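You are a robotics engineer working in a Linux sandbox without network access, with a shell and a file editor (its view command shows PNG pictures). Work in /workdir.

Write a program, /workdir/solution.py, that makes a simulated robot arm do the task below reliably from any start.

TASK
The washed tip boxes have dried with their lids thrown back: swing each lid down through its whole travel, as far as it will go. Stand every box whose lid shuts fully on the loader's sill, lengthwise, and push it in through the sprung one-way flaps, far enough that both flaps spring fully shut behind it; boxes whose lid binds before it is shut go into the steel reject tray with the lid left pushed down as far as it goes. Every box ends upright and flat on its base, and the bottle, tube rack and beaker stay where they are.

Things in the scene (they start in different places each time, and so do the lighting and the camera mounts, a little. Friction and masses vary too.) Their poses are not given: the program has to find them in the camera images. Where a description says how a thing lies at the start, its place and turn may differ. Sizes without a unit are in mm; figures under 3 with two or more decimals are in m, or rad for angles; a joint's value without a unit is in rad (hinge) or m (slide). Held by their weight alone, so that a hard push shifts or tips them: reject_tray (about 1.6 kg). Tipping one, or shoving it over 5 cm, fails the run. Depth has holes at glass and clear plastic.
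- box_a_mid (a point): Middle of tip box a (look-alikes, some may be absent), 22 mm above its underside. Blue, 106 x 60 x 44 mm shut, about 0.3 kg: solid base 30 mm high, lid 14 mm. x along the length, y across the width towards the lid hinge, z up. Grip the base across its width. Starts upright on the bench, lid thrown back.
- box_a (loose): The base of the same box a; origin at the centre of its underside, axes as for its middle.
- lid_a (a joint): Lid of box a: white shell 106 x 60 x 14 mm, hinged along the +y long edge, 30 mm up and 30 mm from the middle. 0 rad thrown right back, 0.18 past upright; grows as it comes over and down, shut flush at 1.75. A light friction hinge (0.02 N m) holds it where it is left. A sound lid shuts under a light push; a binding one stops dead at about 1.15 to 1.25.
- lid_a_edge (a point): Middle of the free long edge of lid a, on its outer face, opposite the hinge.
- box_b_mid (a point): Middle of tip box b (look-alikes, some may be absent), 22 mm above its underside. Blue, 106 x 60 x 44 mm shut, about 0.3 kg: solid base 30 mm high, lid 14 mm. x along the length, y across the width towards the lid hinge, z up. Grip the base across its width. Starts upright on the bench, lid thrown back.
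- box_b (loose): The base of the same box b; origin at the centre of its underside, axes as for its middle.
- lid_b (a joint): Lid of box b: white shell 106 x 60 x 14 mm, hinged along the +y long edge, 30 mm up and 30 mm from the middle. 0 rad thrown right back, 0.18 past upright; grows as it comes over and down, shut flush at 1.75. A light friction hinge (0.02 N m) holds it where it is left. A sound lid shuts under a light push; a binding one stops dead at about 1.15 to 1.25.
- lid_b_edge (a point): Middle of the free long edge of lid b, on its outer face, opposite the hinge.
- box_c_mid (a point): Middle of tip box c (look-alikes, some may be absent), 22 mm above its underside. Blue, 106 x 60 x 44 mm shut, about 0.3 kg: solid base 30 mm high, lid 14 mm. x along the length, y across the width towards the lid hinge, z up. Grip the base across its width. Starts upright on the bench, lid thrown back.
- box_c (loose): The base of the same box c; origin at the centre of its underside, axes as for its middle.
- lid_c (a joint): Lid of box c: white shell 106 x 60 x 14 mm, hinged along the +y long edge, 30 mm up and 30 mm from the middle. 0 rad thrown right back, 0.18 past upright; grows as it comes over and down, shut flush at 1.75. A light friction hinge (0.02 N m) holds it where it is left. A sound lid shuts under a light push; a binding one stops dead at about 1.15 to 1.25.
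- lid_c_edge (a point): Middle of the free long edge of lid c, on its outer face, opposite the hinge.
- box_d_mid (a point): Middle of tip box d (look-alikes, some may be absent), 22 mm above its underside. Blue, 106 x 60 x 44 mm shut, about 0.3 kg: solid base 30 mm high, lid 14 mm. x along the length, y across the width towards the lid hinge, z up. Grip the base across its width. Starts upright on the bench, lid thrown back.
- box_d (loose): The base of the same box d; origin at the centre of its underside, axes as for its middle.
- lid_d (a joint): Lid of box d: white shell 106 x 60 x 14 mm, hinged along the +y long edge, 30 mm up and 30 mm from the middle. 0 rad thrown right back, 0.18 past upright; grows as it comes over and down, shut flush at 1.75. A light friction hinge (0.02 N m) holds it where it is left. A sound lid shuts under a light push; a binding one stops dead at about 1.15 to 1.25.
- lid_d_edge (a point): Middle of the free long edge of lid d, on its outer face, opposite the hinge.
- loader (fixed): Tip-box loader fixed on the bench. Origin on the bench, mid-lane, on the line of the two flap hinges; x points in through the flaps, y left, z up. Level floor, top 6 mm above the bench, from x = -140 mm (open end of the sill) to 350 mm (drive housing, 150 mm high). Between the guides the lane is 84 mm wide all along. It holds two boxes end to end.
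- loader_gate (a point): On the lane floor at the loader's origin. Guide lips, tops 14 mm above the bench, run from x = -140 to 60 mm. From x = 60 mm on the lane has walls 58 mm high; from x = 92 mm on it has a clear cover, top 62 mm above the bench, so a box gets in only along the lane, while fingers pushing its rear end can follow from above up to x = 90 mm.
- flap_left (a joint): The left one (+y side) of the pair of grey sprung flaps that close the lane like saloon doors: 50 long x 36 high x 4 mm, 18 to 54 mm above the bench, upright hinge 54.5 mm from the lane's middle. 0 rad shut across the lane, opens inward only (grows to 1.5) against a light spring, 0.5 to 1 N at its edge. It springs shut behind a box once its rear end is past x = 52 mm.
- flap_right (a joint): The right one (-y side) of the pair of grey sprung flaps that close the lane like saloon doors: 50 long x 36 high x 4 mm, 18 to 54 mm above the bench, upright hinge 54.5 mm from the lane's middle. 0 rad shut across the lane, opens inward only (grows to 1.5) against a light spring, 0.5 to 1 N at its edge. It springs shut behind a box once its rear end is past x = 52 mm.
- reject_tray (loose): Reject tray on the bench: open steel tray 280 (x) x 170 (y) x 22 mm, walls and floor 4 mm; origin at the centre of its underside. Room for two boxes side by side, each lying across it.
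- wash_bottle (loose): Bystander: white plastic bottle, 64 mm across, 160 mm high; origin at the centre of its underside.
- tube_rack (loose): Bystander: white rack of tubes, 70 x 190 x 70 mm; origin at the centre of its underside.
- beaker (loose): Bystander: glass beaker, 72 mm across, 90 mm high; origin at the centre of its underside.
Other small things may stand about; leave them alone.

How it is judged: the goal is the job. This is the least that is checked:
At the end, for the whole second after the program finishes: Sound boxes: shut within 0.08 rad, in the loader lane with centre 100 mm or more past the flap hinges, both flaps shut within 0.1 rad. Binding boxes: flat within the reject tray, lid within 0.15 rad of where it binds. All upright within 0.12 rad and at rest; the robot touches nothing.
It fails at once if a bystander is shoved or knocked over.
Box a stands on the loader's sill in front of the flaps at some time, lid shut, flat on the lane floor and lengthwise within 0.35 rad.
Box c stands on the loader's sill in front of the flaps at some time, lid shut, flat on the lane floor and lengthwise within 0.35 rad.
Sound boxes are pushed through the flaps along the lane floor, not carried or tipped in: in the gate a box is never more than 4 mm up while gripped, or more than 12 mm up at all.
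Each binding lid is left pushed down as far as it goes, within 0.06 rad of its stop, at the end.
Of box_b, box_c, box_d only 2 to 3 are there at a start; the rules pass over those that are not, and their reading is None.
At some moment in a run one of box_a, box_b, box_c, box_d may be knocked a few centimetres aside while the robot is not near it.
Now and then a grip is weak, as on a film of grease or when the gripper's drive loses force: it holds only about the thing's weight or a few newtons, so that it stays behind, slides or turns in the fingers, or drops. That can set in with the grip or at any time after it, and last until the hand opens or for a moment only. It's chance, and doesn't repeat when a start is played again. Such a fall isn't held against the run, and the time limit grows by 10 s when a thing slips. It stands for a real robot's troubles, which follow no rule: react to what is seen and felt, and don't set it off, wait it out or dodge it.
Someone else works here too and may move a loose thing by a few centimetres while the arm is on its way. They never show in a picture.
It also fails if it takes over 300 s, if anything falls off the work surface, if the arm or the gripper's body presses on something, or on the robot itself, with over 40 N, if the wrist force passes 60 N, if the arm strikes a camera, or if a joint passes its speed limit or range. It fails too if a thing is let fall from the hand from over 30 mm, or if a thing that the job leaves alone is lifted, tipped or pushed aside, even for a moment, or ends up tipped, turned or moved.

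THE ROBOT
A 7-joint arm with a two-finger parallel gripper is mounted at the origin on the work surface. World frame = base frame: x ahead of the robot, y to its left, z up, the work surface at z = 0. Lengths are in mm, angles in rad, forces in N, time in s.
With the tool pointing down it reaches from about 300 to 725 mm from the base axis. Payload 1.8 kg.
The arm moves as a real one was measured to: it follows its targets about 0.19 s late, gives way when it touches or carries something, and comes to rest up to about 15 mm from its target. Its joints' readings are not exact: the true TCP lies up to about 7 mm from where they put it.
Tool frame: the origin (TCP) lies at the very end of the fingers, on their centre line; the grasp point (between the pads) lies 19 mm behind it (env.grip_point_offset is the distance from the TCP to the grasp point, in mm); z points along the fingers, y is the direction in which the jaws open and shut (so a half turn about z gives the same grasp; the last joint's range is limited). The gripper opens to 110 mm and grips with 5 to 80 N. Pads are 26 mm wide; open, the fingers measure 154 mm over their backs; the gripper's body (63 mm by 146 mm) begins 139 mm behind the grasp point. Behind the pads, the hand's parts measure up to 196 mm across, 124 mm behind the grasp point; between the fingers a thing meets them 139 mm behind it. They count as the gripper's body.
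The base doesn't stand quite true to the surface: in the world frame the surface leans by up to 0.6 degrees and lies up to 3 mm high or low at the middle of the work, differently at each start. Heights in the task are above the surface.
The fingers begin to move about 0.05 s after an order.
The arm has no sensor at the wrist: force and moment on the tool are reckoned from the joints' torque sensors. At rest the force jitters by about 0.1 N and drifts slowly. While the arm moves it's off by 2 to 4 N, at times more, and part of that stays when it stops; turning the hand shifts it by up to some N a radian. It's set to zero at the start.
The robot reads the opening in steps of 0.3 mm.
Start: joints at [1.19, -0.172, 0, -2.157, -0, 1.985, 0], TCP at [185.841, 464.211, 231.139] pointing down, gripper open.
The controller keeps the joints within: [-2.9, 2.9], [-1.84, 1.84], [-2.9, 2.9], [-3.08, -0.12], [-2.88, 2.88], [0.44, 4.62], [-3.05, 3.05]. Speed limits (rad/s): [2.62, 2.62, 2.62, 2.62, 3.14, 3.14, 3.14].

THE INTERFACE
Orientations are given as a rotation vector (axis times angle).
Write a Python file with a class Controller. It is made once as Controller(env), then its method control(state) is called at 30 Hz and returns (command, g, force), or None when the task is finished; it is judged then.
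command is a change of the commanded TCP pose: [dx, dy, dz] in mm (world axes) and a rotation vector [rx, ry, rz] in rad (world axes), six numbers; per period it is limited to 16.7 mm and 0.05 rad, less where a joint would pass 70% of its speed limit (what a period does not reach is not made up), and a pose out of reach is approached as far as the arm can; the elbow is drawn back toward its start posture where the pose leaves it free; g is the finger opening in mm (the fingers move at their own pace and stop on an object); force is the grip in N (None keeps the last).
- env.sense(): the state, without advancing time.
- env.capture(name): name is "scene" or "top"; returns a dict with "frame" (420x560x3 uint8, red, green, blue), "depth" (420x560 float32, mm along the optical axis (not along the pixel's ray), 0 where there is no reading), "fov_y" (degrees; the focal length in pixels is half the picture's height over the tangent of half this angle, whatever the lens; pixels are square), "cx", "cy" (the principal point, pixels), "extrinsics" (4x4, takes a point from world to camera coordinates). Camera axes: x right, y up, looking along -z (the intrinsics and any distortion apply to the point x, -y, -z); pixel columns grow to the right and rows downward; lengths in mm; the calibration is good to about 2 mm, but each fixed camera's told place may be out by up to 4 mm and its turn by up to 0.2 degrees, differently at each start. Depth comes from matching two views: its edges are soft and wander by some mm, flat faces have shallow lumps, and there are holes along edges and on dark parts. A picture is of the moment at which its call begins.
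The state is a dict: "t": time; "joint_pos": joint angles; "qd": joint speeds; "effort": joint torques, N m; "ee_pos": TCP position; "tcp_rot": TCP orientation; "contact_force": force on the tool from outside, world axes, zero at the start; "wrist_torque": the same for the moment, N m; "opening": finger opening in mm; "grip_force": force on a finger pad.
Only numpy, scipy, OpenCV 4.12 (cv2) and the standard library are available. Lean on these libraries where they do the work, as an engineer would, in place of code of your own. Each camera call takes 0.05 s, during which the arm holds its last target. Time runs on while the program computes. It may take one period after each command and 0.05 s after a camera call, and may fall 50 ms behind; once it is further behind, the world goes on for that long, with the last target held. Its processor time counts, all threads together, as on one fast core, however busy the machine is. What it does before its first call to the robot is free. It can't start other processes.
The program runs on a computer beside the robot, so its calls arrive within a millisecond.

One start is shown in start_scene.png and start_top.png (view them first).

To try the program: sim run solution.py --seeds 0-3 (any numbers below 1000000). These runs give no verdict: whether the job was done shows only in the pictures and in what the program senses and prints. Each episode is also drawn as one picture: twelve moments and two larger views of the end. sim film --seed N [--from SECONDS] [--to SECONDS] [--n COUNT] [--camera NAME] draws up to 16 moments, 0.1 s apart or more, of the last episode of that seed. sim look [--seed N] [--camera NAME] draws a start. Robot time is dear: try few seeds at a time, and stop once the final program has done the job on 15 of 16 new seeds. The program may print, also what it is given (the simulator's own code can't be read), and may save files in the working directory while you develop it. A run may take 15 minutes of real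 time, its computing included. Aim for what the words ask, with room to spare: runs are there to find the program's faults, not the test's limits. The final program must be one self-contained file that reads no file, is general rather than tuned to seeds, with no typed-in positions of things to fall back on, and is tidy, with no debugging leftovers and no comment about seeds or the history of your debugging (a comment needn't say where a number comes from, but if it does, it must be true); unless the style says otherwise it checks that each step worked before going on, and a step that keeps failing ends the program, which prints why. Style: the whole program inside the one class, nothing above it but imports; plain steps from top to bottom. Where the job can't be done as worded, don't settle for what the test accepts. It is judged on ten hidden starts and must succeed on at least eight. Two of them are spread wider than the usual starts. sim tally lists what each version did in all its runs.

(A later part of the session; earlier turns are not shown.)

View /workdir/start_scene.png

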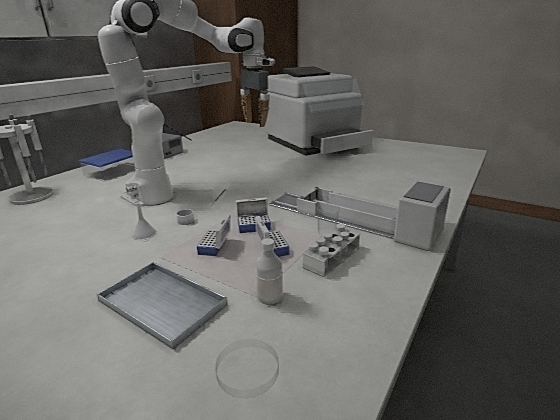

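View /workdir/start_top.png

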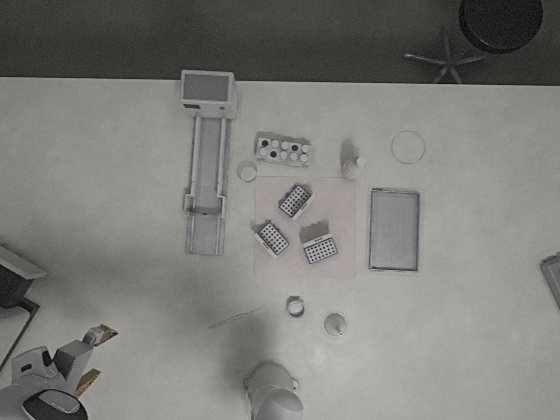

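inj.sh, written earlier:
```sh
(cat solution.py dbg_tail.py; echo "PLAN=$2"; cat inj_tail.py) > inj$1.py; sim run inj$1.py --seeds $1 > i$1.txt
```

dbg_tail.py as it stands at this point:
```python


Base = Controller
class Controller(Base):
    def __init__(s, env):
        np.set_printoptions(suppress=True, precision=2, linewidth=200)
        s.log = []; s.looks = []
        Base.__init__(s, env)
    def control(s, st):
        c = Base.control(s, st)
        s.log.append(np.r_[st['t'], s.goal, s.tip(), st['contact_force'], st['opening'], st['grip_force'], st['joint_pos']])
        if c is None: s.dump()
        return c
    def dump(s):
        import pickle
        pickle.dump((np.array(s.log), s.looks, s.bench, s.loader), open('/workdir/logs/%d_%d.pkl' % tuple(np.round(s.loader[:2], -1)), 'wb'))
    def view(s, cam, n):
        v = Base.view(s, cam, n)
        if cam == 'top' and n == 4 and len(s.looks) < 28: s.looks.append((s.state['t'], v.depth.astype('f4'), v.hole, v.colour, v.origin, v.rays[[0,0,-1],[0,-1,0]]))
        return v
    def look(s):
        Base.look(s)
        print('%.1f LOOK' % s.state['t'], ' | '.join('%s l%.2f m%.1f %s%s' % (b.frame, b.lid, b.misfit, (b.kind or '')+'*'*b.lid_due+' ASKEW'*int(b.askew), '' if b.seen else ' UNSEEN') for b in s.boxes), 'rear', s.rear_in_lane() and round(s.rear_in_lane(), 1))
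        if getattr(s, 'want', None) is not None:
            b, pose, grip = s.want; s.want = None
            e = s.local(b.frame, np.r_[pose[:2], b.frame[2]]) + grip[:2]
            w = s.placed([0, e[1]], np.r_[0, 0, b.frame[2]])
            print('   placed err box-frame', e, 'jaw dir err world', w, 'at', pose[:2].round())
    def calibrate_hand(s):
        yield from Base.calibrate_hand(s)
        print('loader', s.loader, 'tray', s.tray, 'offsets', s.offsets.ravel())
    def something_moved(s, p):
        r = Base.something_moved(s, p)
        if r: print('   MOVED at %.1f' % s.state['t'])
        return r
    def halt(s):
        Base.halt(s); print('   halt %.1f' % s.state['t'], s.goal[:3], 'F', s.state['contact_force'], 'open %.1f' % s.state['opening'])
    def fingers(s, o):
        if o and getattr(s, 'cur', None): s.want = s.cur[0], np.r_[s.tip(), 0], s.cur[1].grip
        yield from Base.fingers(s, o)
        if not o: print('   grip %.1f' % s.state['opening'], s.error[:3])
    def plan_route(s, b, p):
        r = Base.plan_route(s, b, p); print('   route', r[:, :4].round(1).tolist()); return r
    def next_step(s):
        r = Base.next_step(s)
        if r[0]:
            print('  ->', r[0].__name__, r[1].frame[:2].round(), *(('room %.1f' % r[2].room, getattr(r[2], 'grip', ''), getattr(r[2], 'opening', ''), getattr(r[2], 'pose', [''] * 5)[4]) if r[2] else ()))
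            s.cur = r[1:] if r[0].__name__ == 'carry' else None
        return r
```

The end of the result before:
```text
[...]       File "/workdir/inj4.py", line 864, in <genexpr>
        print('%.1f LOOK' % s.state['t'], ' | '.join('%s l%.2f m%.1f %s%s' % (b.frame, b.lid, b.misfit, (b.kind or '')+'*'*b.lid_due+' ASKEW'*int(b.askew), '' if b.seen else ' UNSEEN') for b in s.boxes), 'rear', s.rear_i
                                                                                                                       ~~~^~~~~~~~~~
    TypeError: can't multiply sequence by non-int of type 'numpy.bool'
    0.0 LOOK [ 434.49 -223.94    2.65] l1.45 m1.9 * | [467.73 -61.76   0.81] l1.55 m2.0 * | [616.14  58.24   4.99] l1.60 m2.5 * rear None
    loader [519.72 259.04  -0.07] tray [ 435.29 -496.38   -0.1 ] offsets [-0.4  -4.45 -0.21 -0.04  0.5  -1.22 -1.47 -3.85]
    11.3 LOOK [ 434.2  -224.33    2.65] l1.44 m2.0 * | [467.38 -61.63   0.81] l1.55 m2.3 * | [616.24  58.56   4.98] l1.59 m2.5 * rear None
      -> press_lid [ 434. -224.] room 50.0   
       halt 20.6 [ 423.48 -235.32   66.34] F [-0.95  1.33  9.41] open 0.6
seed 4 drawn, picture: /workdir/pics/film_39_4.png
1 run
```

```bash
cd /workdir; sed -i "s/'\*'\*b.lid_due/'*'*int(b.lid_due)/" dbg_tail.py; sh inj.sh 3 "[('lift',1,20),('edge',12,12),None,None,('edge',10,12)]" & sh inj.sh 4 "[('lift',1,20),('mid',80,3),('edge',25,12),('edge',10,12)]"; wait; cat i3.txt i4.txt | cut -c1-220
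```

```text
seed 3: ran (232.82 s, 12.85 s of it while the program computed)
  peaks (forces smoothed over 0.04 s; joint_speed as a share of its limit): {'wrist_N': 14.03, 'joint_speed': 0.55}; upsets: ['box_a was moved 25 mm at 6.6 s', 'box_d knocked at 37.3 s']
  printed:
    0.0 LOOK [ 477.35 -240.91    0.72] l1.43 m2.3 * | [504.27  -0.61   2.94] l1.70 m2.5 * | [648.92 -47.38   5.38] l1.57 m2.5 * rear None
    loader [579.88 352.89   0.13] tray [ 492.4  -486.42   -0.1 ] offsets [-0.4  -0.7  -3.36 -3.96  0.5   1.47 -2.15 -4.96]
    11.5 LOOK [ 464.04 -219.39    0.72] l1.43 m2.3 * | [504.22  -0.36   2.95] l1.70 m2.4 * | [649.   -47.59   5.38] l1.58 m2.4 * rear None
      -> press_lid [ 464. -219.] room 50.0   
       halt 20.8 [ 457.2  -211.33   42.49] F [-3.38 -2.38  7.04] open 0.6
    25.0 LOOK [ 464.43 -220.51    0.73] l-0.00 m1.6 sound | [504.18  -0.29   2.94] l1.71 m2.2 * | [649.29 -47.83   5.38] l1.58 m2.5 * rear None
      -> press_lid [649. -48.] room 50.0   
       halt 34.1 [660.54 -38.34  58.24] F [-0.48  1.14  8.  ] open 0.6
    38.6 LOOK [ 464.6  -220.55    0.73] l0.01 m2.0 sound | [503.9   -0.52   2.95] l1.71 m2.4 * | [630.78  -6.12   5.37] l0.60 m2.2 binding rear None
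      -> press_lid [504.  -1.] room 50.0   
       halt 47.3 [498.35 -14.09  57.49] F [-3.34 -2.01  6.34] open 0.6
    51.2 LOOK [ 464.69 -220.31    0.73] l0.00 m1.7 sound | [507.18   1.34   2.94] l0.53 m2.5 binding | [630.43  -5.72   5.36] l0.60 m2.6 binding rear None
      -> carry [507.   1.] room 18.5 [ 0.  3. 12.] 88.0 0.0
       route [[506.6, -1.6, 70.0, -0.2], [305.8, -211.8, 70.0, -0.9], [419.8, -479.2, 70.0, -1.7]]
       grip 63.7 [-1.6   0.63  0.52]
       INJECT lift 59.6 [507.72  -2.6   13.51]
       halt 60.4 [506.17  -2.38  76.3 ] F [ 1.13 -2.81 -2.82] open 58.7
       halt 60.5 [505.79  -2.73  76.82] F [ 0.85 -2.53 -2.47] open 5.6
    64.3 LOOK [ 464.13 -220.7     0.73] l0.01 m1.6 sound | [504.8   -0.23   2.93] l0.52 m2.3 binding* | [630.61  -5.93   5.37] l0.60 m2.5 binding rear None
       placed err box-frame [1.48 0.76] jaw dir err world [-0.16 -0.74] at [506.  -3.]
      -> press_lid [505.  -0.] room 50.0   
       halt 72.4 [499.81 -12.54  58.23] F [-3.72 -1.19  9.97] open 0.6
    76.2 LOOK [ 464.41 -220.84    0.73] l-0.00 m1.6 sound | [506.17   0.39   2.93] l0.52 m2.4 binding | [631.07  -6.29   5.37] l0.59 m2.6 binding rear None
      -> carry [506.   0.] room 18.3 [ 0.  3. 12.] 88.0 0.0
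       route [[505.6, -2.5, 70.0, -0.2], [305.2, -212.4, 70.0, -0.9], [419.7, -479.0, 70.0, -1.7]]
       grip 63.7 [-1.64  0.64  0.48]
       INJECT edge 88.65 [ 376.75 -381.89   67.86]
       halt 89.2 [ 409.62 -458.83   75.08] F [-2.91 -1.32 -1.59] open 58.7
       halt 89.3 [ 416.2  -475.26   72.07] F [-3.38 -4.15  7.84] open 7.8
    94.0 LOOK [ 464.63 -220.36    0.73] l0.01 m1.7 sound | [ 402.83 -444.18    1.52] l0.52 m2.4 binding* ASKEW | [630.7   -6.12   5.36] l0.60 m2.4 binding rear None
       placed err box-frame [30.38 17.88] jaw dir err world [-17.86   0.88] at [ 416. -475.]
      -> carry [ 403. -444.] room 21.2 [ 0.  3. 12.] 98.0 0.0
       route [[399.8, -444.0, 72.0, -1.6], [409.8, -461.6, 72.0, -1.6], [419.8, -479.1, 72.0, -1.7]]
       grip 63.7 [-0.98  1.55  0.37]
       halt 107.7 [ 420.29 -479.37   23.76] F [-2.45 -1.33  0.66] open 63.7
    113.3 LOOK [ 464.55 -220.7     0.72] l0.00 m1.8 sound | [ 424.87 -469.42    1.48] l0.52 m2.2 binding* | [631.07  -6.06   5.36] l0.59 m2.6 binding rear None
       placed err box-frame [10.31 -0.69] jaw dir err world [ 0.69 -0.06] at [ 420. -479.]
      -> press_lid [ 425. -469.] room 50.0   
       halt 122.5 [ 410.7  -465.88   61.32] F [-1.95  0.32  8.46] open 0.6
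    127.2 LOOK [ 464.52 -220.8     0.72] l0.01 m1.7 sound | [ 426.28 -470.01    1.47] l0.55 m2.4 binding | [631.1   -6.28   5.36] l0.59 m2.3 binding rear None
      -> carry [631.  -6.] room 17.5 [ 0.  3. 12.] 88.0 0.0
       route [[633.5, -4.5, 70.0, -0.9], [599.3, -249.0, 70.0, -1.3], [565.2, -493.5, 70.0, -1.7]]
       grip 64.5 [-1.51 -0.04  0.52]
       halt 143.4 [ 564.78 -493.18   15.11] F [-2.53 -2.51  2.06] open 64.5
    149.6 LOOK [ 464.63 -220.59    0.73] l0.01 m1.8 sound | [ 426.34 -469.73    1.48] l0.54 m2.5 binding | [ 561.22 -490.83    4.61] l0.60 m2.5 binding* rear None
       placed err box-frame [-1.98 -0.77] jaw dir err world [-0.77  0.08] at [ 565. -493.]
      -> press_lid [ 561. -491.] room 50.0   
       halt 158.6 [ 578.69 -494.71   64.36] F [ 0.58 -0.16  6.66] open 0.6
    164.0 LOOK [ 464.75 -220.49    0.72] l0.01 m1.6 sound | [ 426.4  -470.12    1.47] l0.55 m2.5 binding | [ 561.7  -491.62    4.61] l0.58 m2.8 binding rear None
      -> carry [ 465. -220.] room 12.8 [ 0.  0. 12.] 82.0 0.0
       route [[464.7, -220.5, 70.0, 0.7], [449.9, 234.4, 70.0, 0.4], [508.5, 343.3, 70.0, 0.1]]
       grip 58.9 [-2.08 -0.07  0.55]
       INJECT edge 176.625 [473.39 286.18  73.11]
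       halt 177.1 [510.33 346.47  70.17] F [ 0.5  -2.89 -0.59] open 53.9
       halt 177.3 [512.76 349.44  67.46] F [ 0.21 -2.16 -0.92] open 8.6
    181.7 LOOK [471.16 356.     3.09] l0.01 m1.6 sound* ASKEW | [ 426.06 -470.17    1.47] l0.54 m2.6 binding | [ 561.69 -491.16    4.61] l0.59 m2.8 binding rear -158.0
       placed err box-frame [41.86 -4.6 ] jaw dir err world [0.22 4.6 ] at [513. 349.]
      -> carry [471. 356.] room 12.9 [ 0.  0. 12.] 92.0 0.0
       route [[471.2, 356.0, 79.5, -0.0], [489.8, 349.7, 79.5, 0.0], [508.5, 343.3, 79.5, 0.1]]
       grip 42.5 [-1.74  1.34  0.47]
    193.8 LOOK [473.95 360.04   3.09] l0.01 m1.6 sound* ASKEW | [ 426.55 -469.9     1.47] l0.55 m2.5 binding | [ 561.7  -491.5     4.61] l0.59 m2.6 binding rear -156.0
       placed err box-frame [-0.97 -5.2 ] jaw dir err world [0.27 5.19] at [473. 355.]
      -> carry [474. 360.] room 12.7 [ 0.  0. 12.] 92.0 0.0
       route [[473.9, 360.0, 79.1, -0.1], [491.2, 351.7, 79.1, 0.0], [508.5, 343.3, 79.1, 0.1]]
       grip 43.4 [-2.48  3.6   0.19]
    206.0 LOOK [471.68 362.84   0.05] l0.01 m1.6 sound* ASKEW | [ 426.38 -469.95    1.47] l0.54 m2.5 binding | [ 561.68 -491.69    4.61] l0.58 m2.9 binding rear -156.3
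       placed err box-frame [-4.02  6.  ] jaw dir err world [-0.27  5.99] at [476. 357.]
      -> carry [472. 363.] room 14.4 [ 0.  0. 12.] 92.0 0.0
       route [[471.7, 362.8, 79.4, 0.0], [490.1, 353.1, 79.4, 0.1], [508.5, 343.3, 79.4, 0.1]]
       grip 43.4 [-3.09  4.43 -0.07]
    218.2 LOOK [470.35 364.77   0.1 ] l0.01 m1.6 sound* ASKEW | [ 426.26 -469.76    1.48] l0.54 m2.6 binding | [ 561.48 -491.73    4.62] l0.59 m2.7 binding rear -157.9
       placed err box-frame [-3.23  5.98] jaw dir err world [-0.61  5.95] at [474. 359.]
      -> carry [470. 365.] room 15.3 [ 0.  0. 12.] 92.0 0.0
       route [[470.3, 364.8, 79.3, 0.1], [489.4, 354.1, 79.3, 0.1], [508.5, 343.3, 79.3, 0.1]]
       grip 42.5 [-3.21  7.34 -1.01]
    230.4 LOOK [468.75 363.77   0.13] l0.01 m1.6 sound* ASKEW | [ 426.33 -469.89    1.47] l0.53 m2.4 binding | [ 561.35 -491.32    4.61] l0.59 m2.7 binding rear -159.2
       placed err box-frame [-3.2   5.67] jaw dir err world [-0.72  5.62] at [473. 359.]
      -> carry [469. 364.] room 14.7 [ 0.  0. 12.] 92.0 0.0
    Stopped: carry keeps failing on the box at [469. 364.]
seed 3 drawn, picture: /workdir/pics/film_41_3.png
1 run
seed 4: ran (146.62 s, 9.22 s of it while the program computed)
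  peaks (forces smoothed over 0.04 s; joint_speed as a share of its limit): {'wrist_N': 9.06, 'joint_speed': 0.54}
  printed:
    0.0 LOOK [ 434.49 -223.94    2.65] l1.45 m1.9 * | [467.73 -61.76   0.81] l1.55 m2.0 * | [616.14  58.24   4.99] l1.60 m2.5 * rear None
    loader [519.72 259.04  -0.07] tray [ 435.29 -496.38   -0.1 ] offsets [-0.4  -4.93  0.12 -0.67  0.5  -0.78 -1.32 -4.16]
    11.5 LOOK [ 434.3  -224.62    2.65] l1.44 m2.0 * | [467.18 -61.03   0.81] l1.54 m2.0 * | [615.96  57.92   4.99] l1.60 m2.6 * rear None
      -> press_lid [ 434. -225.] room 50.0   
       halt 20.9 [ 423.38 -235.37   65.8 ] F [-1.59  0.67  8.01] open 0.6
    24.8 LOOK [ 436.01 -222.8     2.64] l0.61 m2.3 binding | [467.82 -61.85   0.81] l1.56 m2.1 * | [616.05  58.35   4.98] l1.60 m2.4 * rear None
      -> press_lid [468. -62.] room 50.0   
       halt 34.1 [459.92 -53.87  44.58] F [1.41 6.74 8.96] open 0.6
    38.0 LOOK [ 435.29 -222.54    2.65] l0.61 m2.4 binding | [468.43 -60.78   0.8 ] l0.00 m1.7 sound | [616.07  58.21   4.99] l1.60 m2.5 * rear None
      -> press_lid [616.  58.] room 23.4   
       halt 47.3 [627.49  61.01  44.8 ] F [-1.91  2.27  6.78] open 0.6
    51.8 LOOK [ 435.94 -222.93    2.65] l0.61 m2.3 binding | [468.09 -60.75   0.8 ] l0.01 m2.1 sound | [615.93  58.41   1.85] l0.02 m1.8 sound rear None
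      -> carry [616.  58.] room 13.3 [ 0.  0. 12.] 82.0 0.0
       route [[615.9, 58.4, 70.0, -1.3], [357.6, 121.9, 70.0, -0.7], [447.9, 264.3, 70.0, -0.1]]
       grip 58.9 [-1.77 -0.3   0.45]
       INJECT lift 60.5167 [617.83  58.55  13.32]
       halt 61.3 [614.78  58.26  74.22] F [ 5.56  6.31 -1.53] open 53.9
       halt 61.4 [614.51  58.01  74.32] F [ 5.28  6.21 -1.94] open 8.6
    65.6 LOOK [ 435.61 -222.42    2.65] l0.61 m2.4 binding | [467.93 -60.91   0.8 ] l0.01 m2.0 sound | [613.38  57.92   1.85] l0.02 m1.9 sound* rear None
       placed err box-frame [0.23 1.11] jaw dir err world [-1.07 -0.31] at [615.  58.]
      -> press_lid [613.  58.] room 50.0   
       halt 74.2 [599.94  54.44  43.81] F [-2.07  3.49  8.51] open 0.6
    78.6 LOOK [ 435.57 -222.56    2.65] l0.61 m2.1 binding | [467.97 -60.88   0.81] l0.02 m2.0 sound | [614.11  58.12   1.84] l-0.00 m1.7 sound rear None
      -> carry [614.  58.] room 15.8 [ 0.  0. 12.] 82.0 0.0
       route [[614.1, 58.1, 70.0, -1.3], [406.4, 60.8, 70.0, -0.1], [447.9, 264.3, 70.0, -0.1]]
       grip 58.9 [-1.8  -0.25  0.46]
       INJECT mid 89.05 [531.13  62.32  70.22]
       halt 89.2 [493.31  59.77  76.25] F [4.01 6.44 0.71] open 53.7
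       halt 89.4 [471.72  57.52  78.69] F [ 0.43  6.03 -0.68] open 8.6
    93.0 LOOK [ 435.71 -222.98    2.65] l0.60 m2.1 binding | [467.89 -60.79   0.81] l0.02 m1.9 sound | [486.36  75.11   2.49] l-0.02 m1.9 sound* rear None
       placed err box-frame [ -1.02 -22.86] jaw dir err world [13.82 18.21] at [472.  58.]
      -> press_lid [486.  75.] room 50.0   
       halt 101.4 [479.12  66.17  43.12] F [-2.08  0.58  8.85] open 0.6
    105.3 LOOK [ 435.75 -222.67    2.65] l0.60 m2.3 binding | [468.1  -60.64   0.8 ] l0.01 m1.7 sound | [487.32  75.38   2.5 ] l-0.01 m2.0 sound rear None
      -> carry [487.  75.] room 13.3 [ 0.  0. 12.] 82.0 0.0
       route [[487.3, 75.4, 70.0, -0.6], [369.7, 149.4, 70.0, -0.4], [447.9, 264.3, 70.0, -0.1]]
       grip 58.9 [-1.66  0.48  0.73]
       INJECT edge 116.6667 [396.05 200.14  77.8 ]
       halt 117.2 [450.15 267.93  68.83] F [1.57 5.35 0.6 ] open 53.9
       halt 117.3 [452.79 272.41  66.29] F [ 1.22  3.56 -0.16] open 8.6
    121.3 LOOK [ 435.86 -222.31    2.65] l0.62 m2.4 binding | [467.62 -60.81   0.8 ] l-0.00 m1.9 sound | [426.87 289.77   3.08] l-0.01 m2.0 sound* ASKEW rear -144.1
       placed err box-frame [ 26.88 -15.83] jaw dir err world [ 0.92 15.8 ] at [453. 272.]
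      -> carry [427. 290.] room 15.4 [ 0.  0. 12.] 92.0 0.0
       route [[426.9, 289.8, 79.6, -0.1], [437.4, 277.0, 79.6, -0.1], [447.9, 264.3, 79.6, -0.1]]
       grip 42.5 [-2.3   5.12  0.37]
    132.9 LOOK [ 435.62 -222.59    2.65] l0.61 m2.6 binding | [468.01 -61.13   0.8 ] l0.03 m2.1 sound | [428.16 287.59   3.1 ] l-0.01 m2.0 sound* ASKEW rear -143.8
       placed err box-frame [ 0.91 -2.5 ] jaw dir err world [0.11 2.49] at [429. 285.]
      -> carry [428. 288.] room 15.8 [ 0.  0. 12.] 92.0 0.0
       route [[428.2, 287.6, 79.6, -0.0], [438.0, 275.9, 79.6, -0.1], [447.9, 264.3, 79.6, -0.1]]
       grip 42.5 [-2.12  1.06  0.47]
    144.3 LOOK [ 435.69 -222.29    2.65] l0.61 m2.3 binding | [468.23 -60.48   0.8 ] l0.03 m1.8 sound | [428.42 289.73   3.1 ] l-0.01 m2.0 sound* ASKEW rear -144.7
       placed err box-frame [ 1.92 -3.07] jaw dir err world [0.12 3.07] at [430. 287.]
      -> carry [428. 290.] room 13.3 [ 0.  0. 12.] 92.0 0.0
    Stopped: carry keeps failing on the box at [428. 290.]
seed 4 drawn, picture: /workdir/pics/film_40_4.png
1 run
```

```bash
cd /workdir; sim film --seed 3 --from 176.5 --to 178 --n 8 --camera scene; sim film --seed 4 --from 116.5 --to 118 --n 8 --camera scene; python3 -c "
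import cv2,numpy as np
a=[cv2.imread('pics/'+f)[675:] for f in('film_41_3.png','film_40_4.png')]
cv2.imwrite('m.png',cv2.resize(np.vstack([np.hstack([x[160:300,150:290],x[130:270,860:1060]]) for x in a]),None,fx=5,fy=5,interpolation=cv2.INTER_CUBIC))"
```

View /workdir/m.png

```text
picture: /workdir/pics/part_0_3.png
picture: /workdir/pics/part_1_4.png
```

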